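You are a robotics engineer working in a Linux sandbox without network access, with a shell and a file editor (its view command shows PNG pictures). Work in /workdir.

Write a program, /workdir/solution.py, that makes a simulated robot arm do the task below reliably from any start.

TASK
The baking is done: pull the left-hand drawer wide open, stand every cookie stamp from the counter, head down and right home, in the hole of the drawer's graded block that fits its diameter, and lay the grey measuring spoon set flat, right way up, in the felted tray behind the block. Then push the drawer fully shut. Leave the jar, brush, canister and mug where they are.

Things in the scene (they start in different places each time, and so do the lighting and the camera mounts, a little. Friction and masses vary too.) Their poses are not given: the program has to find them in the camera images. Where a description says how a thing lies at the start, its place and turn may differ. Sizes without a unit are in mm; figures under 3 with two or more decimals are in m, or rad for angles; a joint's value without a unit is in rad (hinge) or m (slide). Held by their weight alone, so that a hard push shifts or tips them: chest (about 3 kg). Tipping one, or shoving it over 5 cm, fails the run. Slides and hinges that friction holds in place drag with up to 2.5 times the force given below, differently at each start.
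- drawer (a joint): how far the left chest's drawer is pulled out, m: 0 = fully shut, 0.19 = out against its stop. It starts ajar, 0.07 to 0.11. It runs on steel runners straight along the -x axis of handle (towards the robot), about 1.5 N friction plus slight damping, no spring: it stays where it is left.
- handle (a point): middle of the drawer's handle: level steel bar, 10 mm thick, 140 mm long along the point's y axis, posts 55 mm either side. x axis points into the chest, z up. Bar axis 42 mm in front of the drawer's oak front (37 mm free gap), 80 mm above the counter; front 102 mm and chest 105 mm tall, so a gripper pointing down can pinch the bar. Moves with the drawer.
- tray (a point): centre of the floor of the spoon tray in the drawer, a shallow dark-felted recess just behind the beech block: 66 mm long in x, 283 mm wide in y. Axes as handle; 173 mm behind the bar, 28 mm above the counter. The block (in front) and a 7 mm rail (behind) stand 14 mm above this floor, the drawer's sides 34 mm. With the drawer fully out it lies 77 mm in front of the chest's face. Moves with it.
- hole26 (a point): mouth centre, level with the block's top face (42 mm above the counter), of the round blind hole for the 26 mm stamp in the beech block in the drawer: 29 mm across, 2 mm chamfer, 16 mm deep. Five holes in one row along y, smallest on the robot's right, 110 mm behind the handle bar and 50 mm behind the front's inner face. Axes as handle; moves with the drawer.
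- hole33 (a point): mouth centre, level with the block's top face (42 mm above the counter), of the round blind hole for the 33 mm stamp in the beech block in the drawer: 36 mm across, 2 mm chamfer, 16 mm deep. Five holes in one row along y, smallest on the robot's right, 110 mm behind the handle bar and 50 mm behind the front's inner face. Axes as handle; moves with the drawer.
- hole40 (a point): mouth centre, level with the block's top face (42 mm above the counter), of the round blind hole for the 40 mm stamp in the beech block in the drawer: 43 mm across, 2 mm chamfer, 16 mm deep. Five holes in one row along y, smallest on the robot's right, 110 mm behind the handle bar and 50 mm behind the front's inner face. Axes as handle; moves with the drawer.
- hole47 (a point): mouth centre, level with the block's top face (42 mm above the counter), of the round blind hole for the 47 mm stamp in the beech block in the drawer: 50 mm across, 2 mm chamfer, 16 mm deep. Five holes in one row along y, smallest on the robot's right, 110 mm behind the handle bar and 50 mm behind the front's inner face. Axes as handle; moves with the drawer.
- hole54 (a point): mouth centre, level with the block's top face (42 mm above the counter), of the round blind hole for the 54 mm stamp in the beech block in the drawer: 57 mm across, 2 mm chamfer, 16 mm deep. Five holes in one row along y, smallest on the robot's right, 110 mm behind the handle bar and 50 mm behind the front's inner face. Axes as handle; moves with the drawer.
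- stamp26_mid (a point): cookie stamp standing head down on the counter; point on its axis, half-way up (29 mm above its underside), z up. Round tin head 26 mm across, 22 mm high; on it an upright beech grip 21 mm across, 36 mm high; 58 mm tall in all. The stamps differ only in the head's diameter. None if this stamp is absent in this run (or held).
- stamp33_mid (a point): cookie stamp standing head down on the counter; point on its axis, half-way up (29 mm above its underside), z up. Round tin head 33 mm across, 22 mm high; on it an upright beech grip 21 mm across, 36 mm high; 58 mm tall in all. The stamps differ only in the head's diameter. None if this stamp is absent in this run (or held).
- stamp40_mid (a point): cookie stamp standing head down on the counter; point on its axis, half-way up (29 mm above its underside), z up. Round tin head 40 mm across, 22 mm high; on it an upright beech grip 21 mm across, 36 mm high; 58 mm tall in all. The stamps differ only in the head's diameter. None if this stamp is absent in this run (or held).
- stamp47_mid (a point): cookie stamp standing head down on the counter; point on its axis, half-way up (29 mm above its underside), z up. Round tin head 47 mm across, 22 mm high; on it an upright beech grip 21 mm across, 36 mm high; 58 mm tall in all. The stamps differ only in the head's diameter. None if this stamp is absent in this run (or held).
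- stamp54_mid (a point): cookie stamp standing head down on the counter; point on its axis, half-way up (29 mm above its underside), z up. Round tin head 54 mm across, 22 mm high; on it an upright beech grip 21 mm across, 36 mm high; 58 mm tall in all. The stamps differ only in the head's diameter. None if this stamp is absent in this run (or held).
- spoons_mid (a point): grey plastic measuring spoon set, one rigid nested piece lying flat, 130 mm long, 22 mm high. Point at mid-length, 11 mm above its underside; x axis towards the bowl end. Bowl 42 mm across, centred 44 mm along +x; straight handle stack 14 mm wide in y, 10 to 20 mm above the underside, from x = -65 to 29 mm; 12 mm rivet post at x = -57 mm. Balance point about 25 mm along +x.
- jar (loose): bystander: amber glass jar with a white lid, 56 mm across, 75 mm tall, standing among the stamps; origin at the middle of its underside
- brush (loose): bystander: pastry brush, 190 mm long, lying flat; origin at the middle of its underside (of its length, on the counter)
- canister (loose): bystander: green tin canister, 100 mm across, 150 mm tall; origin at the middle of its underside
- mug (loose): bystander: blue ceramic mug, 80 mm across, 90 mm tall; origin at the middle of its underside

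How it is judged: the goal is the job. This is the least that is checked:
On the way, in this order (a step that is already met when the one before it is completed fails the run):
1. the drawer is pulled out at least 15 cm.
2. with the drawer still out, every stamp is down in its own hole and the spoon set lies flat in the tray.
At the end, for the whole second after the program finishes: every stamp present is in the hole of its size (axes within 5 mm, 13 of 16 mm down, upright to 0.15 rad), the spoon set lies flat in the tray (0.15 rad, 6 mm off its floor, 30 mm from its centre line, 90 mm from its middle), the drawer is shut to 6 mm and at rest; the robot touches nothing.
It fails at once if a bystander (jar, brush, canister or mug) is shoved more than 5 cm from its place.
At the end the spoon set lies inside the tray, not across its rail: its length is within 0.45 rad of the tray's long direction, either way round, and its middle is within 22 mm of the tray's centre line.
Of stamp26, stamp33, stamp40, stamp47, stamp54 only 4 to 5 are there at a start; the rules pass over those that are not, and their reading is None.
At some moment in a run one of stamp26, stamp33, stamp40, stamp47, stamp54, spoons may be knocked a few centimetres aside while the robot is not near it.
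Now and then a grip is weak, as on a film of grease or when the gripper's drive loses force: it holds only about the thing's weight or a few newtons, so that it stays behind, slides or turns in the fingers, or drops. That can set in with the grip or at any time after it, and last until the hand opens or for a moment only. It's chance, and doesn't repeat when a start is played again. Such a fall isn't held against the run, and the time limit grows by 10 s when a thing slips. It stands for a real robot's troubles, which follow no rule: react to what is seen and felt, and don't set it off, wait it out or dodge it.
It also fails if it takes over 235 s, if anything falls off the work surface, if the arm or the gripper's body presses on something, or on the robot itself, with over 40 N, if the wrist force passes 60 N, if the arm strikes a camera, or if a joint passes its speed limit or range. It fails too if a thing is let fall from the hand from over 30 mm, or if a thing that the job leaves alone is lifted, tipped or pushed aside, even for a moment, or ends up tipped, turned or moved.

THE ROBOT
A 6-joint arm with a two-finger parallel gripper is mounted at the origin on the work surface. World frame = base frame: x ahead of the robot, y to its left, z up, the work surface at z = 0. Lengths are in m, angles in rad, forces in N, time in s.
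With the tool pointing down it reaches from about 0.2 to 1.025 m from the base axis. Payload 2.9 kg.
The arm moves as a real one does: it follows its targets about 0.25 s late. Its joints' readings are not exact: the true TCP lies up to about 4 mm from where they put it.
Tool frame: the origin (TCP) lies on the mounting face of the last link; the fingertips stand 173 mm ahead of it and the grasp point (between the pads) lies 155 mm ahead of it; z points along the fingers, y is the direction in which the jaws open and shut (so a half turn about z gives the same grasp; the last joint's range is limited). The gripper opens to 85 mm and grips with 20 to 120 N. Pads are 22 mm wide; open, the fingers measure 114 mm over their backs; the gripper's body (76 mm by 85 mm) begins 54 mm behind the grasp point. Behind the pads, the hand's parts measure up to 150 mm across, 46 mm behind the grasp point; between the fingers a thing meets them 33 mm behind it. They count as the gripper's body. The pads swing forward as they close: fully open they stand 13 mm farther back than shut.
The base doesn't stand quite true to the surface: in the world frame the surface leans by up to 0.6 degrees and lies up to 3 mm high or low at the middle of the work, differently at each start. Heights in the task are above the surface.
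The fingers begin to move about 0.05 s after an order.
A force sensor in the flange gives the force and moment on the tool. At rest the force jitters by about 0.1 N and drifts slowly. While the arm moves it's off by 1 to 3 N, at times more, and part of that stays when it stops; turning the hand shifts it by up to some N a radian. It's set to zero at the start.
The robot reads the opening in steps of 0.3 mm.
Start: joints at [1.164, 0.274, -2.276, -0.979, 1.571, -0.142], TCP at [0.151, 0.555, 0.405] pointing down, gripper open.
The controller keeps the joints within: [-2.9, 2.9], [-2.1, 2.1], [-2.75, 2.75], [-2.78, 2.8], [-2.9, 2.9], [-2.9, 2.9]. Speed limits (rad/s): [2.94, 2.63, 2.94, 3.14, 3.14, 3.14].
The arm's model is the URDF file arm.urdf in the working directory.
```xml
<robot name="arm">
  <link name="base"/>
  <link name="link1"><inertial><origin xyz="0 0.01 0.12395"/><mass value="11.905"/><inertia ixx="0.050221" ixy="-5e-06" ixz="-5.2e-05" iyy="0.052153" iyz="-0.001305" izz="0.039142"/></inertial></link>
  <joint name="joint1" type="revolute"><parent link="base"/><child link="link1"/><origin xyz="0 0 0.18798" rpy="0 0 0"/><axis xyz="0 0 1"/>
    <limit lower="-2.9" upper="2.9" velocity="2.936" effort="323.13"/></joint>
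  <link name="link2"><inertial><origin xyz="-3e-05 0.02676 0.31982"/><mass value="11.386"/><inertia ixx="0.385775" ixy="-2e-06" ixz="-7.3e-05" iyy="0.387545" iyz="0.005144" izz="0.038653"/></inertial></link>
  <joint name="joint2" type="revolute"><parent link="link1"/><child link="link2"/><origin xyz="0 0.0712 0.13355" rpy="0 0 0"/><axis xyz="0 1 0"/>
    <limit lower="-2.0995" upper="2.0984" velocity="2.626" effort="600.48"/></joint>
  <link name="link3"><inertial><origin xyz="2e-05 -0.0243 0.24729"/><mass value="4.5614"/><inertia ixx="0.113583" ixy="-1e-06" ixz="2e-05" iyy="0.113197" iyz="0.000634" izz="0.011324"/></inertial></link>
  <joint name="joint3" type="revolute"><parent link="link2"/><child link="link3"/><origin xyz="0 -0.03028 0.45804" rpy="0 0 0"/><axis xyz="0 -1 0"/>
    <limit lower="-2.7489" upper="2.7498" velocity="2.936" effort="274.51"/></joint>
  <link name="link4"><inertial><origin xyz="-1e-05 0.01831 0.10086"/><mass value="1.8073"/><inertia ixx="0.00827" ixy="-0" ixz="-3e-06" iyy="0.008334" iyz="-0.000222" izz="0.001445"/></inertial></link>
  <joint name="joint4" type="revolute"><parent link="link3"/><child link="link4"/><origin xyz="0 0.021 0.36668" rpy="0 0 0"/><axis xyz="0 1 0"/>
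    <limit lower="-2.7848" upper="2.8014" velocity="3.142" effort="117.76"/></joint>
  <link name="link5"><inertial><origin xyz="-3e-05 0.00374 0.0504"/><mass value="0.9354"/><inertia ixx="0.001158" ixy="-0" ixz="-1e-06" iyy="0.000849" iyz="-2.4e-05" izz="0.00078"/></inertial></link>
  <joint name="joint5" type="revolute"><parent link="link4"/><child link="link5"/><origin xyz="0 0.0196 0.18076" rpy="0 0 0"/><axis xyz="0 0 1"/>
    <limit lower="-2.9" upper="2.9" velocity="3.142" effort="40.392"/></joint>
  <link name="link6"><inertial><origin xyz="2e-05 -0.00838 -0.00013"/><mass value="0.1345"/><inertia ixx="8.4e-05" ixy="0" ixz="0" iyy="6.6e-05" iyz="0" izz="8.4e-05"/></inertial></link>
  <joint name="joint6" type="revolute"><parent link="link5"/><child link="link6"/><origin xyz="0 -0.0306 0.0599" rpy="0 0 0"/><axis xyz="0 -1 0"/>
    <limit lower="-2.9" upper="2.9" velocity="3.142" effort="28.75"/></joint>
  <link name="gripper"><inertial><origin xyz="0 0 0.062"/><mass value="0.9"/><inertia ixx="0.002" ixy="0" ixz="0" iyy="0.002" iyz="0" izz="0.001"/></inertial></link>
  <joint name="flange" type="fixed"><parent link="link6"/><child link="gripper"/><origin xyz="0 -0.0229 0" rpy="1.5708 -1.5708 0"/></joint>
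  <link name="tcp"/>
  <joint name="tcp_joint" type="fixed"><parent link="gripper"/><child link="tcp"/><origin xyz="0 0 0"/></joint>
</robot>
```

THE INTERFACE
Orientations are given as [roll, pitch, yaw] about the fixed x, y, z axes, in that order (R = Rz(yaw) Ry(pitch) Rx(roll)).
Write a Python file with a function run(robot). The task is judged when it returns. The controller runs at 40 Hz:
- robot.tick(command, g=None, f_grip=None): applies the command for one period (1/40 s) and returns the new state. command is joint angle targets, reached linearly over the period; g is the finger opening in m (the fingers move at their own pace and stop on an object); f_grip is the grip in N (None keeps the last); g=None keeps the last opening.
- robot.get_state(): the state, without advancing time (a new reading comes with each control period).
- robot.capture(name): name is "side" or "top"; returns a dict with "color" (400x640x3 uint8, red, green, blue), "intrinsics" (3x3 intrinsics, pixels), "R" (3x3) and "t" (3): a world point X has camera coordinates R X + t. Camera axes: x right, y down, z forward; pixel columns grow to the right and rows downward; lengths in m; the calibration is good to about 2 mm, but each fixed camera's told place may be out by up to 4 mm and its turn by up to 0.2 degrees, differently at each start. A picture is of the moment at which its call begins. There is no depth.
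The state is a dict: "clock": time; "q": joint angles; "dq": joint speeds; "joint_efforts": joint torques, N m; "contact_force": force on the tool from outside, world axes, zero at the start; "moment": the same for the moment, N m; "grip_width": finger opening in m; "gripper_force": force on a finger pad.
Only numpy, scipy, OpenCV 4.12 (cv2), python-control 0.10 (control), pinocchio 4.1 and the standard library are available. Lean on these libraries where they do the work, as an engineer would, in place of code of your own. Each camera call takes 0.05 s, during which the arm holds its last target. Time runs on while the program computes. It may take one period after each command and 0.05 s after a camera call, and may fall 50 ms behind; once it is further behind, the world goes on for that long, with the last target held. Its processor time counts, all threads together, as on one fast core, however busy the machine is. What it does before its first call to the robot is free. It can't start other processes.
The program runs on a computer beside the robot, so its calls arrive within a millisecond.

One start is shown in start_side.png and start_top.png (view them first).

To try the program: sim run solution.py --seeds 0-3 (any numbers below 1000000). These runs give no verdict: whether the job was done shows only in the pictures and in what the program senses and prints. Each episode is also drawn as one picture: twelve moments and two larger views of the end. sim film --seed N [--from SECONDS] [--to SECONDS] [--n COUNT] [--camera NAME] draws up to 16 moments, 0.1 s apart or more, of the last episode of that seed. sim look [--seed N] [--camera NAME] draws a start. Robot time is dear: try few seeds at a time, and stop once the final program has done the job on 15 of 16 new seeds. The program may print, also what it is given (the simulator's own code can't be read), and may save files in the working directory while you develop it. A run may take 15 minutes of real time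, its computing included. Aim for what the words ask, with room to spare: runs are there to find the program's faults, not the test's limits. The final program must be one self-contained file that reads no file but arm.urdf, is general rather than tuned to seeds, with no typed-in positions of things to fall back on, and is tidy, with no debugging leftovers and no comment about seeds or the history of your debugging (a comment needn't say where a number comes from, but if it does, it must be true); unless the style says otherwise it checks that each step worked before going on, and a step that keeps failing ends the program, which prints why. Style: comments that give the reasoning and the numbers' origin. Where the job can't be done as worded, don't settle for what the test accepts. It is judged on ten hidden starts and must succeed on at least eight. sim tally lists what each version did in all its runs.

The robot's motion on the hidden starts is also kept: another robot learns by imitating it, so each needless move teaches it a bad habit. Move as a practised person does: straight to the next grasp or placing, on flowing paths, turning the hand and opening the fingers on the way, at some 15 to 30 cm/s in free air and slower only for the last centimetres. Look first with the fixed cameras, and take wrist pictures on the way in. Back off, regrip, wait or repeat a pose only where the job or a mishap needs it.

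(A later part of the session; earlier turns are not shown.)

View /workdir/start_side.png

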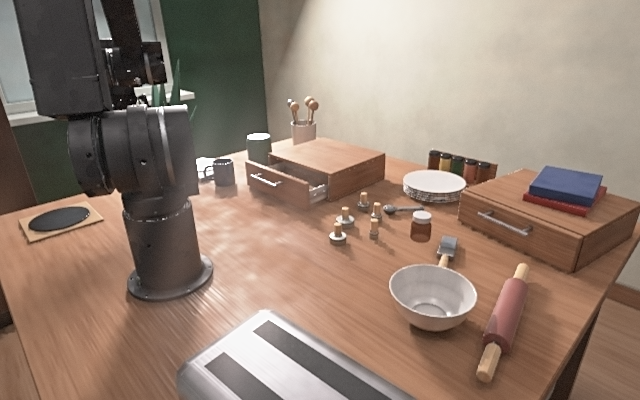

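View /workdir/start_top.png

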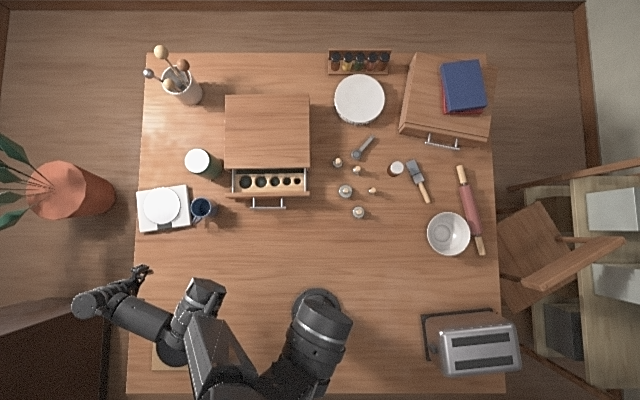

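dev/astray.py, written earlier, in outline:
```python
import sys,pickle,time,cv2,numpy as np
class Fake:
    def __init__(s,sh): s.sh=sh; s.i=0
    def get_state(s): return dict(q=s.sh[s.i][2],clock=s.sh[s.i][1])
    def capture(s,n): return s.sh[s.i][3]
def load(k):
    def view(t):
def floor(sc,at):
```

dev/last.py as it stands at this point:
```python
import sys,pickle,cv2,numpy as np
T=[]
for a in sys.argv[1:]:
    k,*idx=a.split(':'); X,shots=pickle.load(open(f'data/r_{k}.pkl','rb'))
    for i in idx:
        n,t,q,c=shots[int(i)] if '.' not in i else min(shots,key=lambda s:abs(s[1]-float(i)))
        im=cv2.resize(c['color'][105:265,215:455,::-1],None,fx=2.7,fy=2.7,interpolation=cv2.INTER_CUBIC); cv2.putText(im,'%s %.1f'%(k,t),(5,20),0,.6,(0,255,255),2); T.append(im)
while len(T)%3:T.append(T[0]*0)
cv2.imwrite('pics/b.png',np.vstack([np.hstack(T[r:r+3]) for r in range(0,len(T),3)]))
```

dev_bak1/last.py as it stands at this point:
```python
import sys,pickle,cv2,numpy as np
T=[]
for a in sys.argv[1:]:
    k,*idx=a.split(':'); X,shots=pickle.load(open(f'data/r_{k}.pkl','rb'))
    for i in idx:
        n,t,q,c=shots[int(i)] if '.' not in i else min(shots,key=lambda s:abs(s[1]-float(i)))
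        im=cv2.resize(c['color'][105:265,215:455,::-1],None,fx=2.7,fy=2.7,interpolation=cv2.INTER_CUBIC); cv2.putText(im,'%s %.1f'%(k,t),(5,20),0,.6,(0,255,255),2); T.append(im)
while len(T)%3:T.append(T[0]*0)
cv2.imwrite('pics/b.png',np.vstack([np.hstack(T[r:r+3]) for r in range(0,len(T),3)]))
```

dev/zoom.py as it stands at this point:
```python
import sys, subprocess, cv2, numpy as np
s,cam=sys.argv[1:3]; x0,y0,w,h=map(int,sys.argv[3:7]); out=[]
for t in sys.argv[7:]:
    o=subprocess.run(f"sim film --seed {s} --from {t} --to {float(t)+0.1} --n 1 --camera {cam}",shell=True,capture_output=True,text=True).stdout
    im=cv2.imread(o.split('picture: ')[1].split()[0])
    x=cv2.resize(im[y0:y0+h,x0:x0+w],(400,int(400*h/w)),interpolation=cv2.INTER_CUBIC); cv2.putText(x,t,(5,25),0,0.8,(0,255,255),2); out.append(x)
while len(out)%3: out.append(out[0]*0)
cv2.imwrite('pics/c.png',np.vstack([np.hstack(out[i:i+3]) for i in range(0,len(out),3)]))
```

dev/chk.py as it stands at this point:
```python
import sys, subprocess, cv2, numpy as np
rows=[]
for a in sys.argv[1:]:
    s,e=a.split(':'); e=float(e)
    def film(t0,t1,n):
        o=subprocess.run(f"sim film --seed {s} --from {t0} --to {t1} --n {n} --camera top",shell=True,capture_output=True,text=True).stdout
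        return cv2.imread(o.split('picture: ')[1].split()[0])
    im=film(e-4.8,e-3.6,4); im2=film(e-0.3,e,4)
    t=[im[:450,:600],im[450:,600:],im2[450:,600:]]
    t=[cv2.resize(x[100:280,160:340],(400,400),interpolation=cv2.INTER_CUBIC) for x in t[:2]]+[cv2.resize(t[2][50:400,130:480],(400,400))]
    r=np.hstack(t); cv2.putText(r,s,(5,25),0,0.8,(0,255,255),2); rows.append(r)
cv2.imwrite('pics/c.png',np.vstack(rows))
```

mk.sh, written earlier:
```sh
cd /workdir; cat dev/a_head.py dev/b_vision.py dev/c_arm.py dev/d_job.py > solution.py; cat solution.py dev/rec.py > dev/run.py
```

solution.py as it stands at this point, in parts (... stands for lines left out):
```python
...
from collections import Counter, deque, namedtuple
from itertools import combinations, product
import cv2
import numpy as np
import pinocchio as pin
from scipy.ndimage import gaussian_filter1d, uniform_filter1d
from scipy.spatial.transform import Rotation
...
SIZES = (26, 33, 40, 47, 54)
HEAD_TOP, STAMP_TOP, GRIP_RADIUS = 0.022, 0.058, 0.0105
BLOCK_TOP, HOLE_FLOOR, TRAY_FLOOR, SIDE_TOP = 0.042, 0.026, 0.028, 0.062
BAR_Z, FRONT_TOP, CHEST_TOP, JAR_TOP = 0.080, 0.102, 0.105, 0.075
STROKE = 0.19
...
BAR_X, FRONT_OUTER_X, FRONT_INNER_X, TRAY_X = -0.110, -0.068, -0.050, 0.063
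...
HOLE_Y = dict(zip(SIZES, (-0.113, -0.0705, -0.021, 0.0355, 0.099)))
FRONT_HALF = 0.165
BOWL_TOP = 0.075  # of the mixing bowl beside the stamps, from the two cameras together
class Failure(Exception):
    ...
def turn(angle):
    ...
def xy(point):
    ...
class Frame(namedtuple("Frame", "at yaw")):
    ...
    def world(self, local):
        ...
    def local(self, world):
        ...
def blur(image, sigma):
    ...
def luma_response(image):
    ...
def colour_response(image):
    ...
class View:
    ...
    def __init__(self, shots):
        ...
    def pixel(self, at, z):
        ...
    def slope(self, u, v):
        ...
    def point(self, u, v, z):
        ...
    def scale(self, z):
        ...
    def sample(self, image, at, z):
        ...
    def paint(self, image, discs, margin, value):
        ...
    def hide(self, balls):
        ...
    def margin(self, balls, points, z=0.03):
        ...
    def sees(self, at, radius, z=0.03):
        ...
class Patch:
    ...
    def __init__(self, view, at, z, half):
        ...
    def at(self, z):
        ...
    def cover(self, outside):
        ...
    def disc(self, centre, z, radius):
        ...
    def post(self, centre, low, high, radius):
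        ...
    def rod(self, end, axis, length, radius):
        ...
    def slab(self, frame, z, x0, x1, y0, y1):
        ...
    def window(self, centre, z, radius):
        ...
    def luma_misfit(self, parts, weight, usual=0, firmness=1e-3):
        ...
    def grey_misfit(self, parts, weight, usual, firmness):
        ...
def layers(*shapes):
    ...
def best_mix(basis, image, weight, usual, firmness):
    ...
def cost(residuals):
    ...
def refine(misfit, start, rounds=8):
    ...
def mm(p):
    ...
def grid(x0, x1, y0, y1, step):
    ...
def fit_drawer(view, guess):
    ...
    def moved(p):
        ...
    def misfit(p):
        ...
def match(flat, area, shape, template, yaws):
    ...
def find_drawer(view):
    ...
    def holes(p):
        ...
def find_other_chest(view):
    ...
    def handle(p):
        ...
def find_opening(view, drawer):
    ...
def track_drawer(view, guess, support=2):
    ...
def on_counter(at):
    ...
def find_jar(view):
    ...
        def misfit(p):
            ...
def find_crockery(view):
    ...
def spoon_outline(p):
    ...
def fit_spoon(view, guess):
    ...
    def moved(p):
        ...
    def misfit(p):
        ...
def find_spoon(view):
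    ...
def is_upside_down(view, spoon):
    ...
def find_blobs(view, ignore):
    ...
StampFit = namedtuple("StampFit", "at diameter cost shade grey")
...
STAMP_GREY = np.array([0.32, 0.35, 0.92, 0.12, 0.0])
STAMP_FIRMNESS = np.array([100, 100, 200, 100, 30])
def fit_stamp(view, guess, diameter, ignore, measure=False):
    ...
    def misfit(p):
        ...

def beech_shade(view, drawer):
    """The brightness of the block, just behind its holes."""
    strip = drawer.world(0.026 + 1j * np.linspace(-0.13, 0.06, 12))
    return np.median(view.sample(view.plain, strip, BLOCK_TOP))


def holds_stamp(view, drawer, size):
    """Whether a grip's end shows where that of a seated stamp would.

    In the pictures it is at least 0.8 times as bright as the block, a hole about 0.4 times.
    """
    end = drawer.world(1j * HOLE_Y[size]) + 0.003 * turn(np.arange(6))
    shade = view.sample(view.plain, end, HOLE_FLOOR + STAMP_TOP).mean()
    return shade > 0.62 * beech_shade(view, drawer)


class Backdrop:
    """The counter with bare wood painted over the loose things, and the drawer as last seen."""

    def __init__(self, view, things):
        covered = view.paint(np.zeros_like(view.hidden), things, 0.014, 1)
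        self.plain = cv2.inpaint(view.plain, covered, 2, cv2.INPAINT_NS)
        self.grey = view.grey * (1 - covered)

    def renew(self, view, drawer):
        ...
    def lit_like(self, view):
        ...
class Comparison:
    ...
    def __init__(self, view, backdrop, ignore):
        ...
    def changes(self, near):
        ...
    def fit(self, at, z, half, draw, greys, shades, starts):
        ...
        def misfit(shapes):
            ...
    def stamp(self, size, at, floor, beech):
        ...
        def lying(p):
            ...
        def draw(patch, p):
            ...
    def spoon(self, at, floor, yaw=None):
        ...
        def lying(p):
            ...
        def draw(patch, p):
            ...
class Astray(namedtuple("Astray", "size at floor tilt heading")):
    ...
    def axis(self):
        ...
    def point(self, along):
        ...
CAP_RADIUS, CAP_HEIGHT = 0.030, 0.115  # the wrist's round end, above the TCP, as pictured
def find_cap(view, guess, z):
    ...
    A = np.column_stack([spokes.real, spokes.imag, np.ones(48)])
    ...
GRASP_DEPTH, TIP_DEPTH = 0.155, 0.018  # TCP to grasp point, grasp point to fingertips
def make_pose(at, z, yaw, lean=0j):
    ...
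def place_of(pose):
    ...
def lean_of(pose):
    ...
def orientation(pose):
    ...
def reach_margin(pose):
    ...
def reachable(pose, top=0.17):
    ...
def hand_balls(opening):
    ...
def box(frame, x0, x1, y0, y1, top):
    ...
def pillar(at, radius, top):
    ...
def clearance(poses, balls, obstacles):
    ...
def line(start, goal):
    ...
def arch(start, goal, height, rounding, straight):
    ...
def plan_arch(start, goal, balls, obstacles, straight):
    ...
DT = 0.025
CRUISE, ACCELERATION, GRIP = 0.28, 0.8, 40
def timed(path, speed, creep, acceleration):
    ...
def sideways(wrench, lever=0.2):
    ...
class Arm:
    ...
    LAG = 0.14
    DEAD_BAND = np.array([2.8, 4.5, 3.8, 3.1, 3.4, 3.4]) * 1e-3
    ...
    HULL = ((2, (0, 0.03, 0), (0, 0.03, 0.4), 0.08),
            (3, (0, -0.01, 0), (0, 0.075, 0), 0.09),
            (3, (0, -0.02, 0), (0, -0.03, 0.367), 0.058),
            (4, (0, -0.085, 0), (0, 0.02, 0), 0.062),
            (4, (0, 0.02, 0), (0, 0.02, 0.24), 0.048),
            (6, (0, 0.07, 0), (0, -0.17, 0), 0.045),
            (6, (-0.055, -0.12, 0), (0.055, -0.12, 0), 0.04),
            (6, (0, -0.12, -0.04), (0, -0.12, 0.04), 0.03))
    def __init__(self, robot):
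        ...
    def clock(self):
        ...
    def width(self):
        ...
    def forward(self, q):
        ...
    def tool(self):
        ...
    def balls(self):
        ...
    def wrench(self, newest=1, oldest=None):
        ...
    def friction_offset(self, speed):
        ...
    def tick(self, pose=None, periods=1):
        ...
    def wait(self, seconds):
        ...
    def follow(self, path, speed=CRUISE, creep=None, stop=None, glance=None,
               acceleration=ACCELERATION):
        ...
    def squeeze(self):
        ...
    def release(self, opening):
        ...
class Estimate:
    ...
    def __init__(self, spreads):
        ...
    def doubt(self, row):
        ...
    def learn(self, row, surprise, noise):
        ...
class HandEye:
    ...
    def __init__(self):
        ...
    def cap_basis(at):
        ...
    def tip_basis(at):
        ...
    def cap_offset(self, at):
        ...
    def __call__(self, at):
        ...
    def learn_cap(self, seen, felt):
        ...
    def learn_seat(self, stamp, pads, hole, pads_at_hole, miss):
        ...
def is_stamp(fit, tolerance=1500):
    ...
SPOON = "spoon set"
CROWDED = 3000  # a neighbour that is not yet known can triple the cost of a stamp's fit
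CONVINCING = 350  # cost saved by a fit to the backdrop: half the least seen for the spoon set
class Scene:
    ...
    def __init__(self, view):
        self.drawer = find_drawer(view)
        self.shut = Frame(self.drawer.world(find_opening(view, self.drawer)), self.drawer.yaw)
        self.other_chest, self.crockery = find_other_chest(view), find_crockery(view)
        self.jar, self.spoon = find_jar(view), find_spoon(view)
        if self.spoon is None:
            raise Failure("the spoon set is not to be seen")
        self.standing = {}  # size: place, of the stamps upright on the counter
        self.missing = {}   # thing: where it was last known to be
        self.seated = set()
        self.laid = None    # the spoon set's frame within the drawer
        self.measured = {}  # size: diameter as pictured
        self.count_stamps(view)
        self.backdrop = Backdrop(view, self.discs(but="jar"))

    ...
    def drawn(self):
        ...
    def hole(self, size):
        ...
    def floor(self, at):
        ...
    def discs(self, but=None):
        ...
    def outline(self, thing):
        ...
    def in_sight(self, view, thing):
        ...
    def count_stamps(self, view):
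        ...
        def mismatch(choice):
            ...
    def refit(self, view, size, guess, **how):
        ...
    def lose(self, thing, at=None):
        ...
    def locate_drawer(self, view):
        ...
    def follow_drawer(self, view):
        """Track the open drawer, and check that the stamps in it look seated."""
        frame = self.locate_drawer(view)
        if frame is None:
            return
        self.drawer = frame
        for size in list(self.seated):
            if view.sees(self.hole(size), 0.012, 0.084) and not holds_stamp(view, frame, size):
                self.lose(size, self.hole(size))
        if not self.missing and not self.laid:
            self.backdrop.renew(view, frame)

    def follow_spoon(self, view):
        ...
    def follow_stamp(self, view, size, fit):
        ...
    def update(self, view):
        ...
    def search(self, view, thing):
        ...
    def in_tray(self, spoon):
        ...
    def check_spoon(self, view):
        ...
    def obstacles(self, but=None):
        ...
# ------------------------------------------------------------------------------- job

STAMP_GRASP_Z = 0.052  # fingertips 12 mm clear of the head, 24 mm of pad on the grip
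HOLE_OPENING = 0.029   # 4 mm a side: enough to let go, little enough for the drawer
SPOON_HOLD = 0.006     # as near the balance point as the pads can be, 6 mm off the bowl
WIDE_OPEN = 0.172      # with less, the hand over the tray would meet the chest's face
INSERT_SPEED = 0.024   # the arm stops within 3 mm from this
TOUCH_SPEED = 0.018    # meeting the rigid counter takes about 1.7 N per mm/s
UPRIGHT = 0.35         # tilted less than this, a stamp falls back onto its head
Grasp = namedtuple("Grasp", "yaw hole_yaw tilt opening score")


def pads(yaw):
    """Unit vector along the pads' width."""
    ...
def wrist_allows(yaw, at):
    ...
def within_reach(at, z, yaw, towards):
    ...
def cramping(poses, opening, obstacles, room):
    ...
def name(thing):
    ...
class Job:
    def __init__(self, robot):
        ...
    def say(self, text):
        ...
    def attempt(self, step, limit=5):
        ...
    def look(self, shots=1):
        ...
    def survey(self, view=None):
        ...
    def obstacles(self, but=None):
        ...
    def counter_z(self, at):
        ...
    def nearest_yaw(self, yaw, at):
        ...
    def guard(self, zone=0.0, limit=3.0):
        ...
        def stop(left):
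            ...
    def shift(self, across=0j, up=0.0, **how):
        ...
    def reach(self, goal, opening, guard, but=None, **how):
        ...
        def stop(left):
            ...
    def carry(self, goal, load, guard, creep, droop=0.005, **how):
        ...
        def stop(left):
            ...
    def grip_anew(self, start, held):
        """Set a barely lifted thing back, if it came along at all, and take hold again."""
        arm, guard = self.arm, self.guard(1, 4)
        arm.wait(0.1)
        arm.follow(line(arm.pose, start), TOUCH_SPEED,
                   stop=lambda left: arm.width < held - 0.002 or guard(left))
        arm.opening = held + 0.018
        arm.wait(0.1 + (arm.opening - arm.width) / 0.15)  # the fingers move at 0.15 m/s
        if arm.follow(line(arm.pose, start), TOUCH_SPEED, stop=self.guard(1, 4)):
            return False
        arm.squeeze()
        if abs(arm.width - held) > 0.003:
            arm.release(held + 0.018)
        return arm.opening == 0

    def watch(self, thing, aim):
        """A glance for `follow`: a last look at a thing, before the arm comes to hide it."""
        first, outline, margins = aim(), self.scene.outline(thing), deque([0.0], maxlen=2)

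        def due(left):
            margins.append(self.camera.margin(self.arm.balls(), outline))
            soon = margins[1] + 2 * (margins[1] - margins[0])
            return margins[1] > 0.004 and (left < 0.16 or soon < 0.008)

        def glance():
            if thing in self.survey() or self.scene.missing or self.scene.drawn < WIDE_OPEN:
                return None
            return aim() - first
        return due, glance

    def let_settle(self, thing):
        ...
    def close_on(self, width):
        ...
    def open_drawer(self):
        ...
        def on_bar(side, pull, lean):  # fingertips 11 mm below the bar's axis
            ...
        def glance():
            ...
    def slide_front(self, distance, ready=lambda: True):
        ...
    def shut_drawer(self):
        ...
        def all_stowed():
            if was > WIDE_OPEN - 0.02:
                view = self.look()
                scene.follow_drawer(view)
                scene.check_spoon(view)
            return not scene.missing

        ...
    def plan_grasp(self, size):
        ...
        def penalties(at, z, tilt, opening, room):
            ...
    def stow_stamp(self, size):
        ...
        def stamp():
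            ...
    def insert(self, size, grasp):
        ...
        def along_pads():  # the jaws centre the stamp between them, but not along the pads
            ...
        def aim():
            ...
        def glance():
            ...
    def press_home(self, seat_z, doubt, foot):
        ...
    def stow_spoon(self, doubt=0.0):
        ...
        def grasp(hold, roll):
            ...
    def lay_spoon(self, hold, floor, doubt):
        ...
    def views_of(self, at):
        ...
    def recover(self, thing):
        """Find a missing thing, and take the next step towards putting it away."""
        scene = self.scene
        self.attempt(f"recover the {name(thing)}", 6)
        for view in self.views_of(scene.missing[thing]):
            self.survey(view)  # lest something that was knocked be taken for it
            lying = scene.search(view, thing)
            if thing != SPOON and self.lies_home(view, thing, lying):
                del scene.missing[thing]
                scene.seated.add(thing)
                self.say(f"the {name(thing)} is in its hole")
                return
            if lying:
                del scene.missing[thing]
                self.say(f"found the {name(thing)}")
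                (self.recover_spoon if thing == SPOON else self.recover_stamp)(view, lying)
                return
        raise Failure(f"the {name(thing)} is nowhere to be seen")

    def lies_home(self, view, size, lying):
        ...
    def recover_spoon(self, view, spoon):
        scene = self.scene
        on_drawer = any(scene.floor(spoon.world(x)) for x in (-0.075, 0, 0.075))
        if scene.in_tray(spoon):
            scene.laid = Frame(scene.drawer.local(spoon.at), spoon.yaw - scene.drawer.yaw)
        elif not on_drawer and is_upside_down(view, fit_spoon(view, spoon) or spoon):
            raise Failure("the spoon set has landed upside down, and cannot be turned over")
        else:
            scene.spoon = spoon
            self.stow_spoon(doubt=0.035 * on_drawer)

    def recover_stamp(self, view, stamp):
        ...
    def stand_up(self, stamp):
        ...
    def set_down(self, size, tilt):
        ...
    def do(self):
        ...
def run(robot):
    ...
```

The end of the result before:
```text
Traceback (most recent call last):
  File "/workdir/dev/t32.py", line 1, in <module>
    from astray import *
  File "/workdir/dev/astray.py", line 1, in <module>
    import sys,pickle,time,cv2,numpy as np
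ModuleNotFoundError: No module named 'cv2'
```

```bash
cd /workdir; echo $PYTHONPATH; python3 dev/t32.py
```

```text
  0.0 s  stamps on the counter: [33, 40, 47, 54]
  0.0 s  stamps on the counter: [26, 33, 40, 54]
  0.0 s  stamps on the counter: [26, 33, 40, 54]
  0.0 s  stamps on the counter: [26, 33, 47, 54]
  0.0 s  stamps on the counter: [26, 33, 40, 54]
  0.0 s  stamps on the counter: [26, 33, 47, 54]
  0.0 s  stamps on the counter: [33, 40, 47, 54]
  0.0 s  stamps on the counter: [26, 33, 47, 54]
  0.0 s  stamps on the counter: [26, 33, 40, 47, 54]
  0.0 s  stamps on the counter: [26, 40, 47, 54]
  0.0 s  stamps on the counter: [33, 40, 47, 54]
Traceback (most recent call last):
  File "/workdir/dev/t32.py", line 10, in <module>
    v=view(i); f=track_drawer(v,sc.drawer)
  File "/workdir/dev/astray.py", line 10, in view
    r.i=t if isinstance(t,int) else int(np.argmin([abs(a[1]-t) for a in sh])); J.arm.state=r.get_state(); return J.look()
                                                                                                                 ~~~~~~^^
  File "/workdir/solution.py", line 1354, in look
    view.hide(balls[balls[:, 2] > cap[2] + 0.1])
    ~~~~~~~~~^^^^^^^^^^^^^^^^^^^^^^^^^^^^^^^^^^^
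  File "/workdir/solution.py", line 130, in hide
    self.paint(self.hidden, [(complex(x, y), z, radius) for x, y, z, radius in balls], 0, 1)
    ~~~~~~~~~~^^^^^^^^^^^^^^^^^^^^^^^^^^^^^^^^^^^^^^^^^^^^^^^^^^^^^^^^^^^^^^^^^^^^^^^^^^^^^^
  File "/workdir/solution.py", line 126, in paint
    cv2.circle(image, centre, size, value, -1, shift=4)
    ~~~~~~~~~~^^^^^^^^^^^^^^^^^^^^^^^^^^^^^^^^^^^^^^^^^
cv2.error: OpenCV(4.12.0) /io/opencv/modules/imgproc/src/drawing.cpp:1912: error: (-215:Assertion failed) radius >= 0 && thickness <= MAX_THICKNESS && 0 <= shift && shift <= XY_SHIFT in function 'circle'
```

```bash
cd /workdir; sed -i "s/^        v=view(i); f=track/        if sh[i][0]!='top': continue\n        v=view(i); f=track/" dev/t32.py; python3 dev/t32.py | grep -v "stamps on"
```

```text
26 seated 23 min [0.51 0.75 0.61 0.83 0.75 0.14] med [1.06 1.26 1.07 1.5  1.26 0.28] max [1.14 1.48 1.31 1.81 1.48 0.52]
26 empty  205 min [0.16 0.17 0.16 0.18 0.17 0.07] med [0.33 0.33 0.32 0.35 0.33 0.3 ] max [0.57 0.5  0.53 0.59 0.57 0.6 ]
33 seated 65 min [0.78 0.97 0.78 1.03 0.97 0.12] med [1.02 1.06 1.02 1.17 1.06 0.28] max [1.2  1.21 1.25 1.5  1.21 0.46]
33 empty  181 min [0.17 0.17 0.16 0.18 0.17 0.21] med [0.29 0.29 0.29 0.31 0.3  0.44] max [0.54 0.44 0.55 0.5  0.54 0.66]
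40 seated 100 min [0.39 0.37 0.37 0.38 0.39 0.25] med [1.04 1.07 1.06 1.13 1.09 0.37] max [1.4  1.65 1.4  1.75 1.65 0.54]
40 empty  159 min [0.21 0.21 0.21 0.22 0.22 0.44] med [0.32 0.32 0.31 0.35 0.34 0.54] max [0.54 0.53 0.64 0.56 0.54 0.82]
47 seated 131 min [0.97 1.01 1.   1.04 1.01 0.38] med [1.09 1.1  1.15 1.18 1.12 0.48] max [2.99 1.77 1.75 2.11 2.99 0.65]
47 empty  118 min [0.22 0.24 0.21 0.25 0.25 0.52] med [0.37 0.34 0.36 0.36 0.37 0.69] max [0.8  0.49 0.53 0.73 0.8  0.92]
54 seated 220 min [0.97 1.03 0.96 1.03 1.03 0.43] med [1.11 1.27 1.17 1.55 1.28 0.52] max [3.09 1.74 1.55 2.23 3.09 0.79]
54 empty  43 min [0.22 0.28 0.33 0.33 0.28 0.64] med [0.35 0.4  0.54 0.53 0.41 0.77] max [0.8  0.55 0.75 0.62 0.8  0.92]
[[851361.       76.2      40.        1.        0.39      0.37      0.37      0.38      0.39      0.46]
 [851361.       76.2      40.        1.        0.39      0.38      0.38      0.39      0.39      0.48]
 [851361.       79.       40.        1.        0.41      0.39      0.39      0.41      0.41      0.43]
 [851361.       79.       40.        1.        0.41      0.4       0.4       0.41      0.41      0.43]
 [472208.       48.63     26.        1.        0.51      0.75      0.61      0.83      0.75      0.24]
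 [472208.       64.03     26.        1.        0.57      0.83      0.69      0.94      0.83      0.25]
 [472208.       58.88     26.        1.        0.58      0.84      0.69      0.94      0.84      0.26]
 [472208.       53.74     26.        1.        0.58      0.84      0.7       0.96      0.84      0.25]
 [654885.       46.92     40.        1.        0.9       0.93      0.92      0.94      0.93      0.35]
 [654885.       43.87     40.        1.        0.93      0.94      0.93      0.97      0.94      0.38]
 [654885.       45.14     40.        1.        0.95      0.95      0.94      0.98      0.95      0.39]
 [472208.       58.88     33.        1.        0.79      0.97      0.78      1.03      0.97      0.32]]
```

```bash
cd /workdir; python3 - <<'E'
p='dev/b_vision.py'; s=open(p).read()
old=s[s.index('def holds_stamp'):s.index('class Backdrop')]
new='''def holds_stamp(view, drawer, size):
    """Whether a grip's end shows where that of a seated stamp would.

    It is compared with the wood just before and behind the hole, which shares its shadows.
    In the pictures a grip is at least 0.75 times as bright as that, a hole at most 0.55 times.
    """
    hole = 1j * HOLE_Y[size]
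    end = drawer.world(hole + 0.003 * turn(np.arange(6)))
    wood = drawer.world(hole + (size / 2e3 + 0.0075) * np.outer([1, -1], turn(np.r_[-1, -0.7, 0.7, 1])))
    return (view.sample(view.plain, end, HOLE_FLOOR + STAMP_TOP).mean()
            > 0.62 * np.median(view.sample(view.plain, wood, BLOCK_TOP)))


'''
new=new.replace('''    wood = drawer.world(hole + (size / 2e3 + 0.0075) * np.outer([1, -1], turn(np.r_[-1, -0.7, 0.7, 1])))
''','''    around = np.outer([1, -1], turn(np.array([-1, -0.7, 0.7, 1])))
    wood = drawer.world(hole + (size / 2e3 + 0.0075) * around)
''')
open(p,'w').write(s.replace(old,new))

p='dev/d_job.py'; s=open(p).read()
def rep(a,b):
    global s
    assert s.count(a)==1,a
    s=s.replace(a,b)
rep('''        self.measured = {}  # size''','''        self.sure = set()   # things that a clear view has shown stowed: no glance overrules that
        self.measured = {}  # size''')
rep("        for size in list(self.seated):\n","        for size in self.seated - self.sure:\n")
rep('''                scene.follow_drawer(view)
                scene.check_spoon(view)
''','''                scene.follow_drawer(view)
                if SPOON not in scene.sure:
                    scene.check_spoon(view)
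''')
rep('''                scene.seated.add(thing)
''','''                scene.seated.add(thing)
                scene.sure.add(thing)
''')
rep('''spoon.yaw - scene.drawer.yaw)
''','''spoon.yaw - scene.drawer.yaw)
            scene.sure.add(SPOON)
''')
rep('''        """A glance for `follow`: a last look at a thing, before the arm comes to hide it."""
''','''        """A glance for `follow`: a last look at a thing, before the arm comes to hide it.

        There is none for a thing already found twice, which the arm's shadow may be disguising.
        """
        if self.tries[f"recover the {name(thing)}"] >= 2:
            return None
''')
open(p,'w').write(s)
E
sh dev/mk.sh; awk 'length>100' solution.py
cat > dev/t33.py <<'E'
from astray import *
for k,ts in ((472208,(48.63,53.74,58.88,50.9,6.0,13.0)),(851361,(76.2,))):
    J,view=load(k); sc=J.scene; sc.drawer=Frame(sc.shut.world(-.186),sc.shut.yaw)
    for t in ts:
        v=view(t); f=track_drawer(v,sc.drawer) or sc.drawer
        print(k,t,{s:bool(holds_stamp(v,f,s)) for s in SIZES if v.sees(f.world(1j*HOLE_Y[s]),.012,.084)})
E
python3 dev/t33.py; python3 dev/last.py 851361:76.2 ; sim film --seed 301 --from 2.5 --to 10 --n 16 --camera side; sim film --seed 303 --from 27.8 --to 32.3 --n 16 --camera side
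```

View /workdir/pics/b.png

```text
  0.0 s  stamps on the counter: [26, 33, 40, 47, 54]
472208 48.63 {26: True, 33: True, 40: True}
472208 53.74 {26: True, 33: True, 40: True}
472208 58.88 {26: True, 33: True, 40: True}
472208 50.9 {26: True, 33: True, 40: True, 47: True, 54: True}
472208 6.0 {26: False, 33: False, 40: False, 47: False, 54: False}
472208 13.0 {26: False, 33: False, 40: False, 47: False}
  0.0 s  stamps on the counter: [26, 40, 47, 54]
851361 76.2 {26: False, 33: True, 40: False}
picture: /workdir/pics/part_41_301.png
picture: /workdir/pics/part_42_303.png
```

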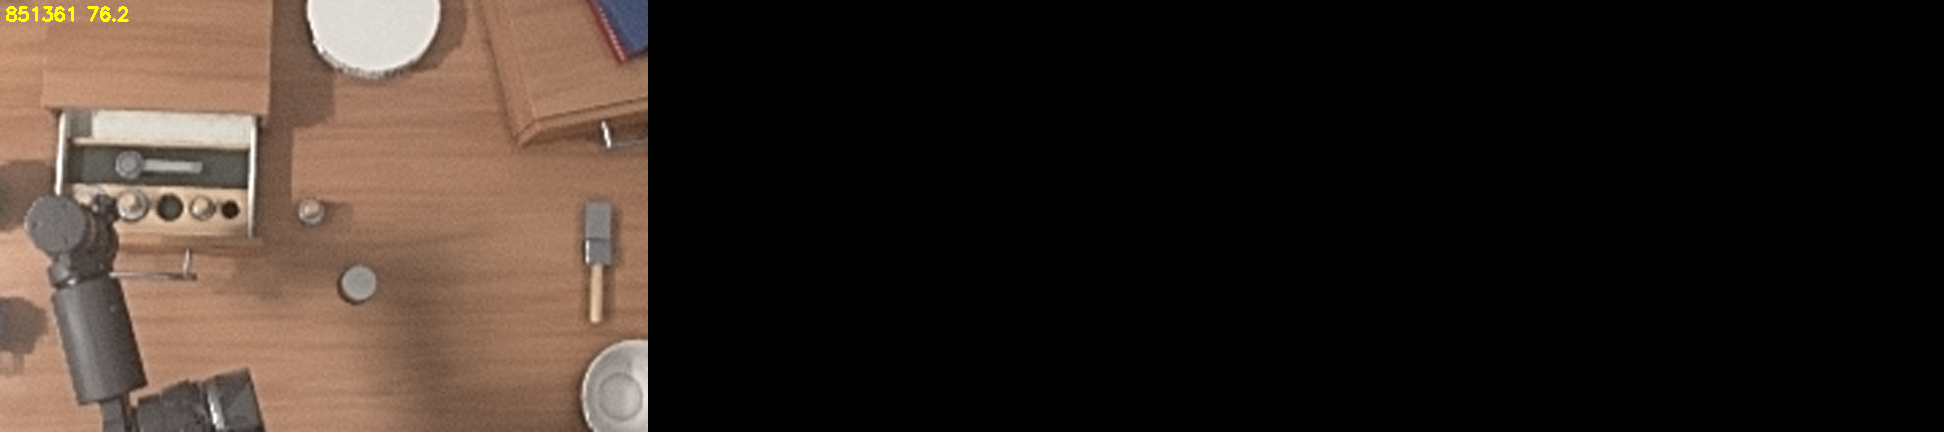

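View /workdir/pics/part_41_301.png

```bash
cd /workdir; python3 dev/zoom.py 303 side 270 150 200 150 28.0 28.3 28.5 28.7 28.9 29.1 29.3 29.6 30.2; cp pics/c.png pics/c1.png;  python3 dev/chk.py 300:48.1 301:55.5 303:55.2; sim tally | tail -3
```

View /workdir/pics/c1.png

View /workdir/pics/c.png

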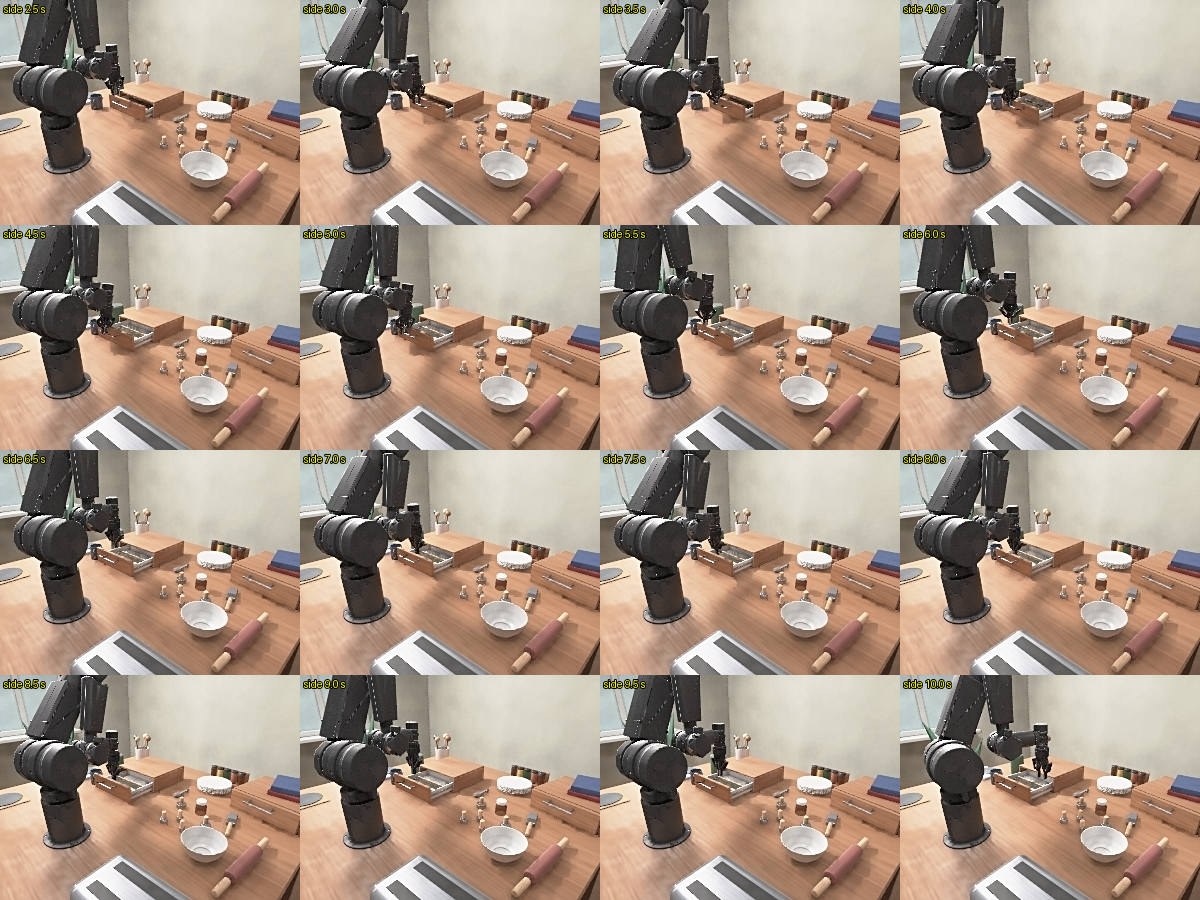

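```text
version 23, solution.py: 4 runs, on seeds 300-303; peak wrist force 40 N, highest fall 1 mm, largest shift of a thing to be left alone 0 mm
version 24, dev/run.py: 1 runs, on seeds 302; peak wrist force 13 N, highest fall 0 mm, largest shift of a thing to be left alone 0 mm
The program as it stands hasn't run.
```

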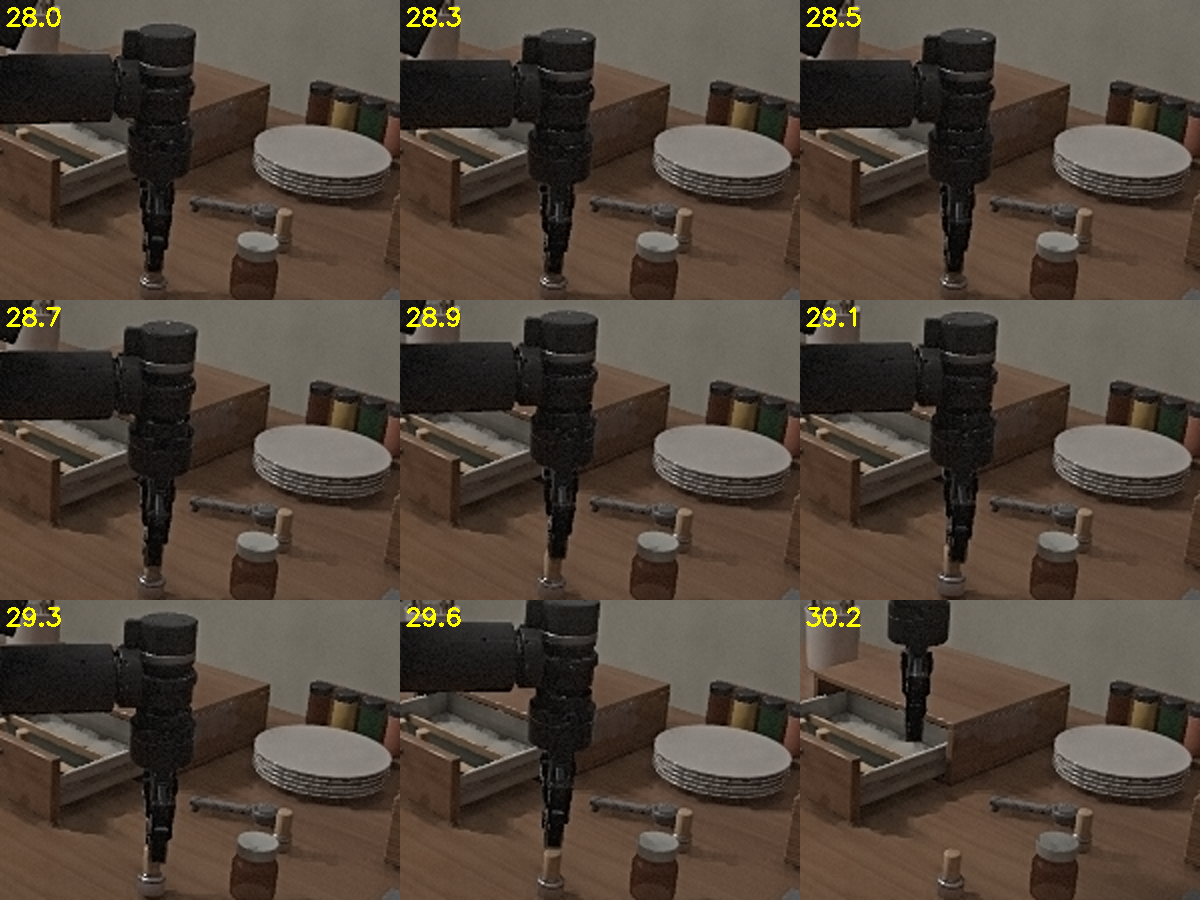

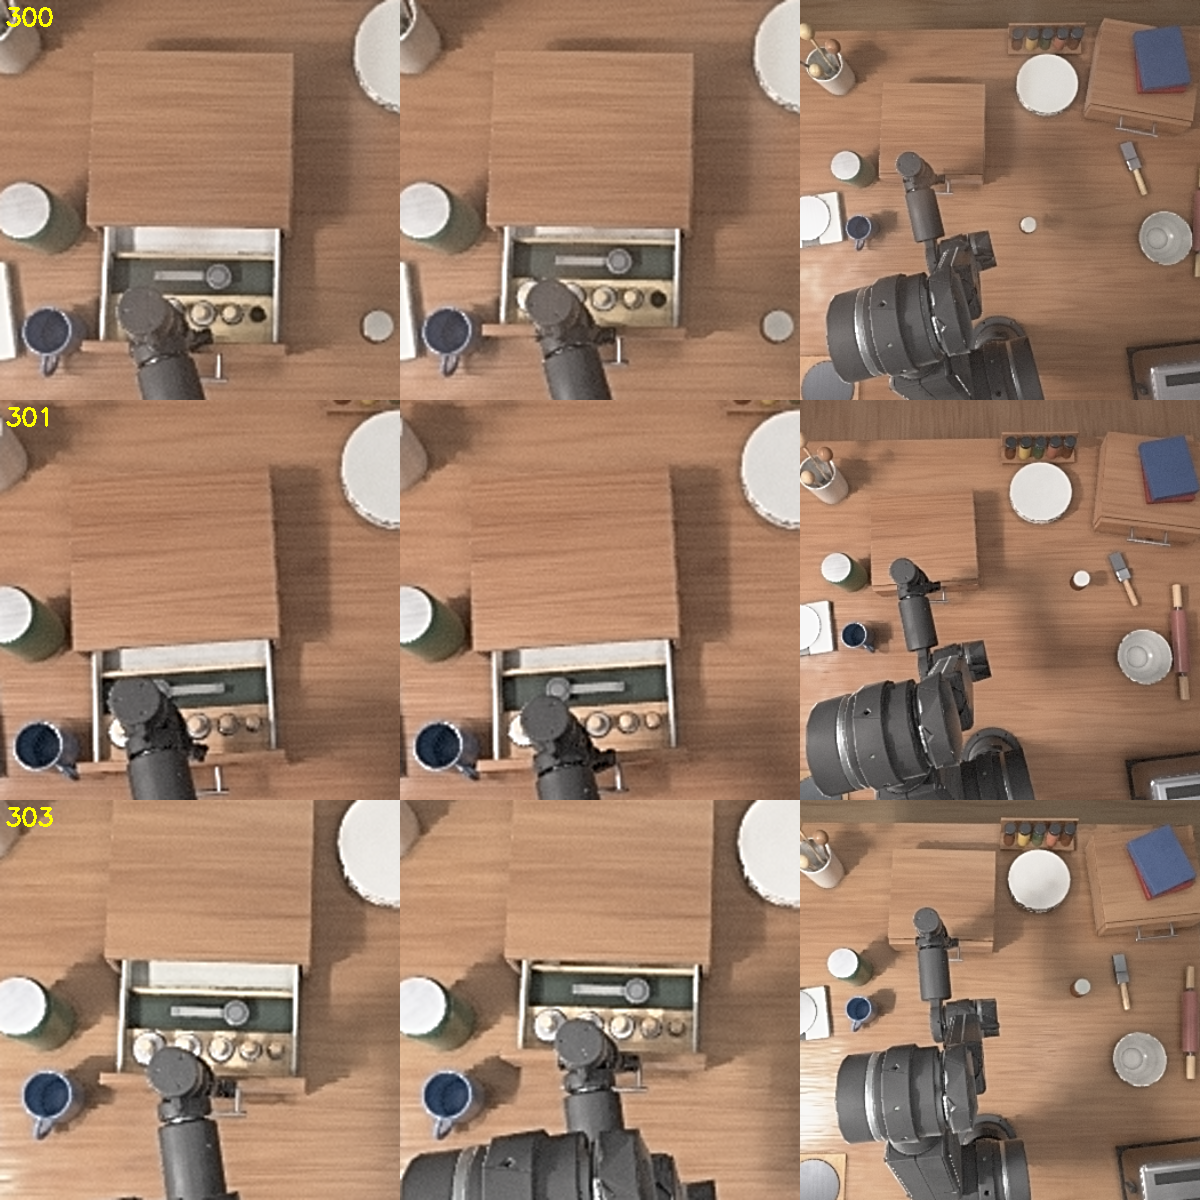

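```bash
cd /workdir; python3 - <<'E'
p='dev/d_job.py'; s=open(p).read()
def rep(a,b):
    global s
    assert s.count(a)==1,a
    s=s.replace(a,b)
rep("TOUCH_SPEED = 0.018    # meeting the rigid counter takes about 1.7 N per mm/s","TOUCH_SPEED = 0.015    # meeting the rigid counter takes up to 2.2 N per mm/s")
rep("        arm.wait(0.1 + (arm.opening - arm.width) / 0.15)  # the fingers move at 0.15 m/s\n",
    "        # The fingers move at 0.15 m/s, and the guard needs 0.15 s of calm to judge by.\n        arm.wait(0.15 + (arm.opening - arm.width) / 0.15)\n")
open(p,'w').write(s)
E
sh dev/mk.sh; awk 'length>100' solution.py; md5sum solution.py; sim run solution.py --seeds 302,400,401,402,403 2>&1 | tee dev/log_400.txt
```

```text
ed5bd64824a106d40987a0dca188683f  solution.py
seed 302: ran (55.55 s, 0.28 s of it while the program computed)
  peaks (forces smoothed over 0.04 s; joint_speed as a share of its limit): {'wrist_N': 13.77, 'joint_speed': 0.49}
  printed:
      0.0 s  stamps on the counter: [26, 33, 40, 47, 54]
      4.7 s  handle drawn out to 187 mm
     12.9 s  54 mm stamp seated
     16.7 s  the grip has gone weak
     22.8 s  47 mm stamp seated
     31.0 s  40 mm stamp seated
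     38.2 s  33 mm stamp seated
     43.6 s  26 mm stamp seated
     49.1 s  spoon set laid in the tray
     54.2 s  the drawer is shut
seed 400: ran (47.78 s, 0.38 s of it while the program computed)
  peaks (forces smoothed over 0.04 s; joint_speed as a share of its limit): {'wrist_N': 14.72, 'joint_speed': 0.57}
  printed:
      0.0 s  stamps on the counter: [26, 33, 47, 54]
      5.1 s  handle drawn out to 187 mm
      8.3 s  the grip has gone weak
     10.2 s  the grip has gone weak
     17.6 s  54 mm stamp seated
     23.4 s  47 mm stamp seated
     30.2 s  33 mm stamp seated
     35.7 s  26 mm stamp seated
     41.5 s  spoon set laid in the tray
     46.5 s  the drawer is shut
seed 401: ran (51.53 s, 0.41 s of it while the program computed)
  peaks (forces smoothed over 0.04 s; joint_speed as a share of its limit): {'wrist_N': 14.37, 'joint_speed': 0.54}
  printed:
      0.0 s  stamps on the counter: [26, 33, 40, 47, 54]
      5.0 s  handle drawn out to 186 mm
      5.0 s  moved: 33 mm stamp
     13.6 s  54 mm stamp seated
     13.6 s  moved: 33 mm stamp
     20.6 s  47 mm stamp seated
     26.1 s  40 mm stamp seated
     32.5 s  33 mm stamp seated
     39.4 s  26 mm stamp seated
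     45.2 s  spoon set laid in the tray
     50.2 s  the drawer is shut
seed 402: ran (48.51 s, 0.23 s of it while the program computed)
  peaks (forces smoothed over 0.04 s; joint_speed as a share of its limit): {'wrist_N': 12.99, 'joint_speed': 0.49}
  printed:
      0.0 s  stamps on the counter: [26, 33, 40, 54]
      4.7 s  handle drawn out to 186 mm
     12.4 s  54 mm stamp seated
     17.0 s  the grip has gone weak
     21.6 s  40 mm stamp seated
     29.0 s  33 mm stamp seated
     34.7 s  26 mm stamp seated
     37.7 s  the grip has gone weak
     42.1 s  spoon set laid in the tray
     47.2 s  the drawer is shut
seed 403: ran (18.34 s, 1.12 s of it while the program computed)
  peaks (forces smoothed over 0.04 s; joint_speed as a share of its limit): {'wrist_N': 9.58, 'joint_speed': 0.35}
  printed:
      0.0 s  stamps on the counter: [33, 40, 47, 54]
      5.5 s  handle drawn out to 186 mm
     12.4 s  54 mm stamp seated
     12.4 s  moved: 40 mm stamp
    Stopped: the 40 mm stamp is nowhere to be seen
seed 302 drawn, picture: /workdir/pics/film_76_302.png
seed 400 drawn, picture: /workdir/pics/film_76_400.png
seed 401 drawn, picture: /workdir/pics/film_76_401.png
seed 402 drawn, picture: /workdir/pics/film_76_402.png
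seed 403 drawn, picture: /workdir/pics/film_76_403.png
5 run
```

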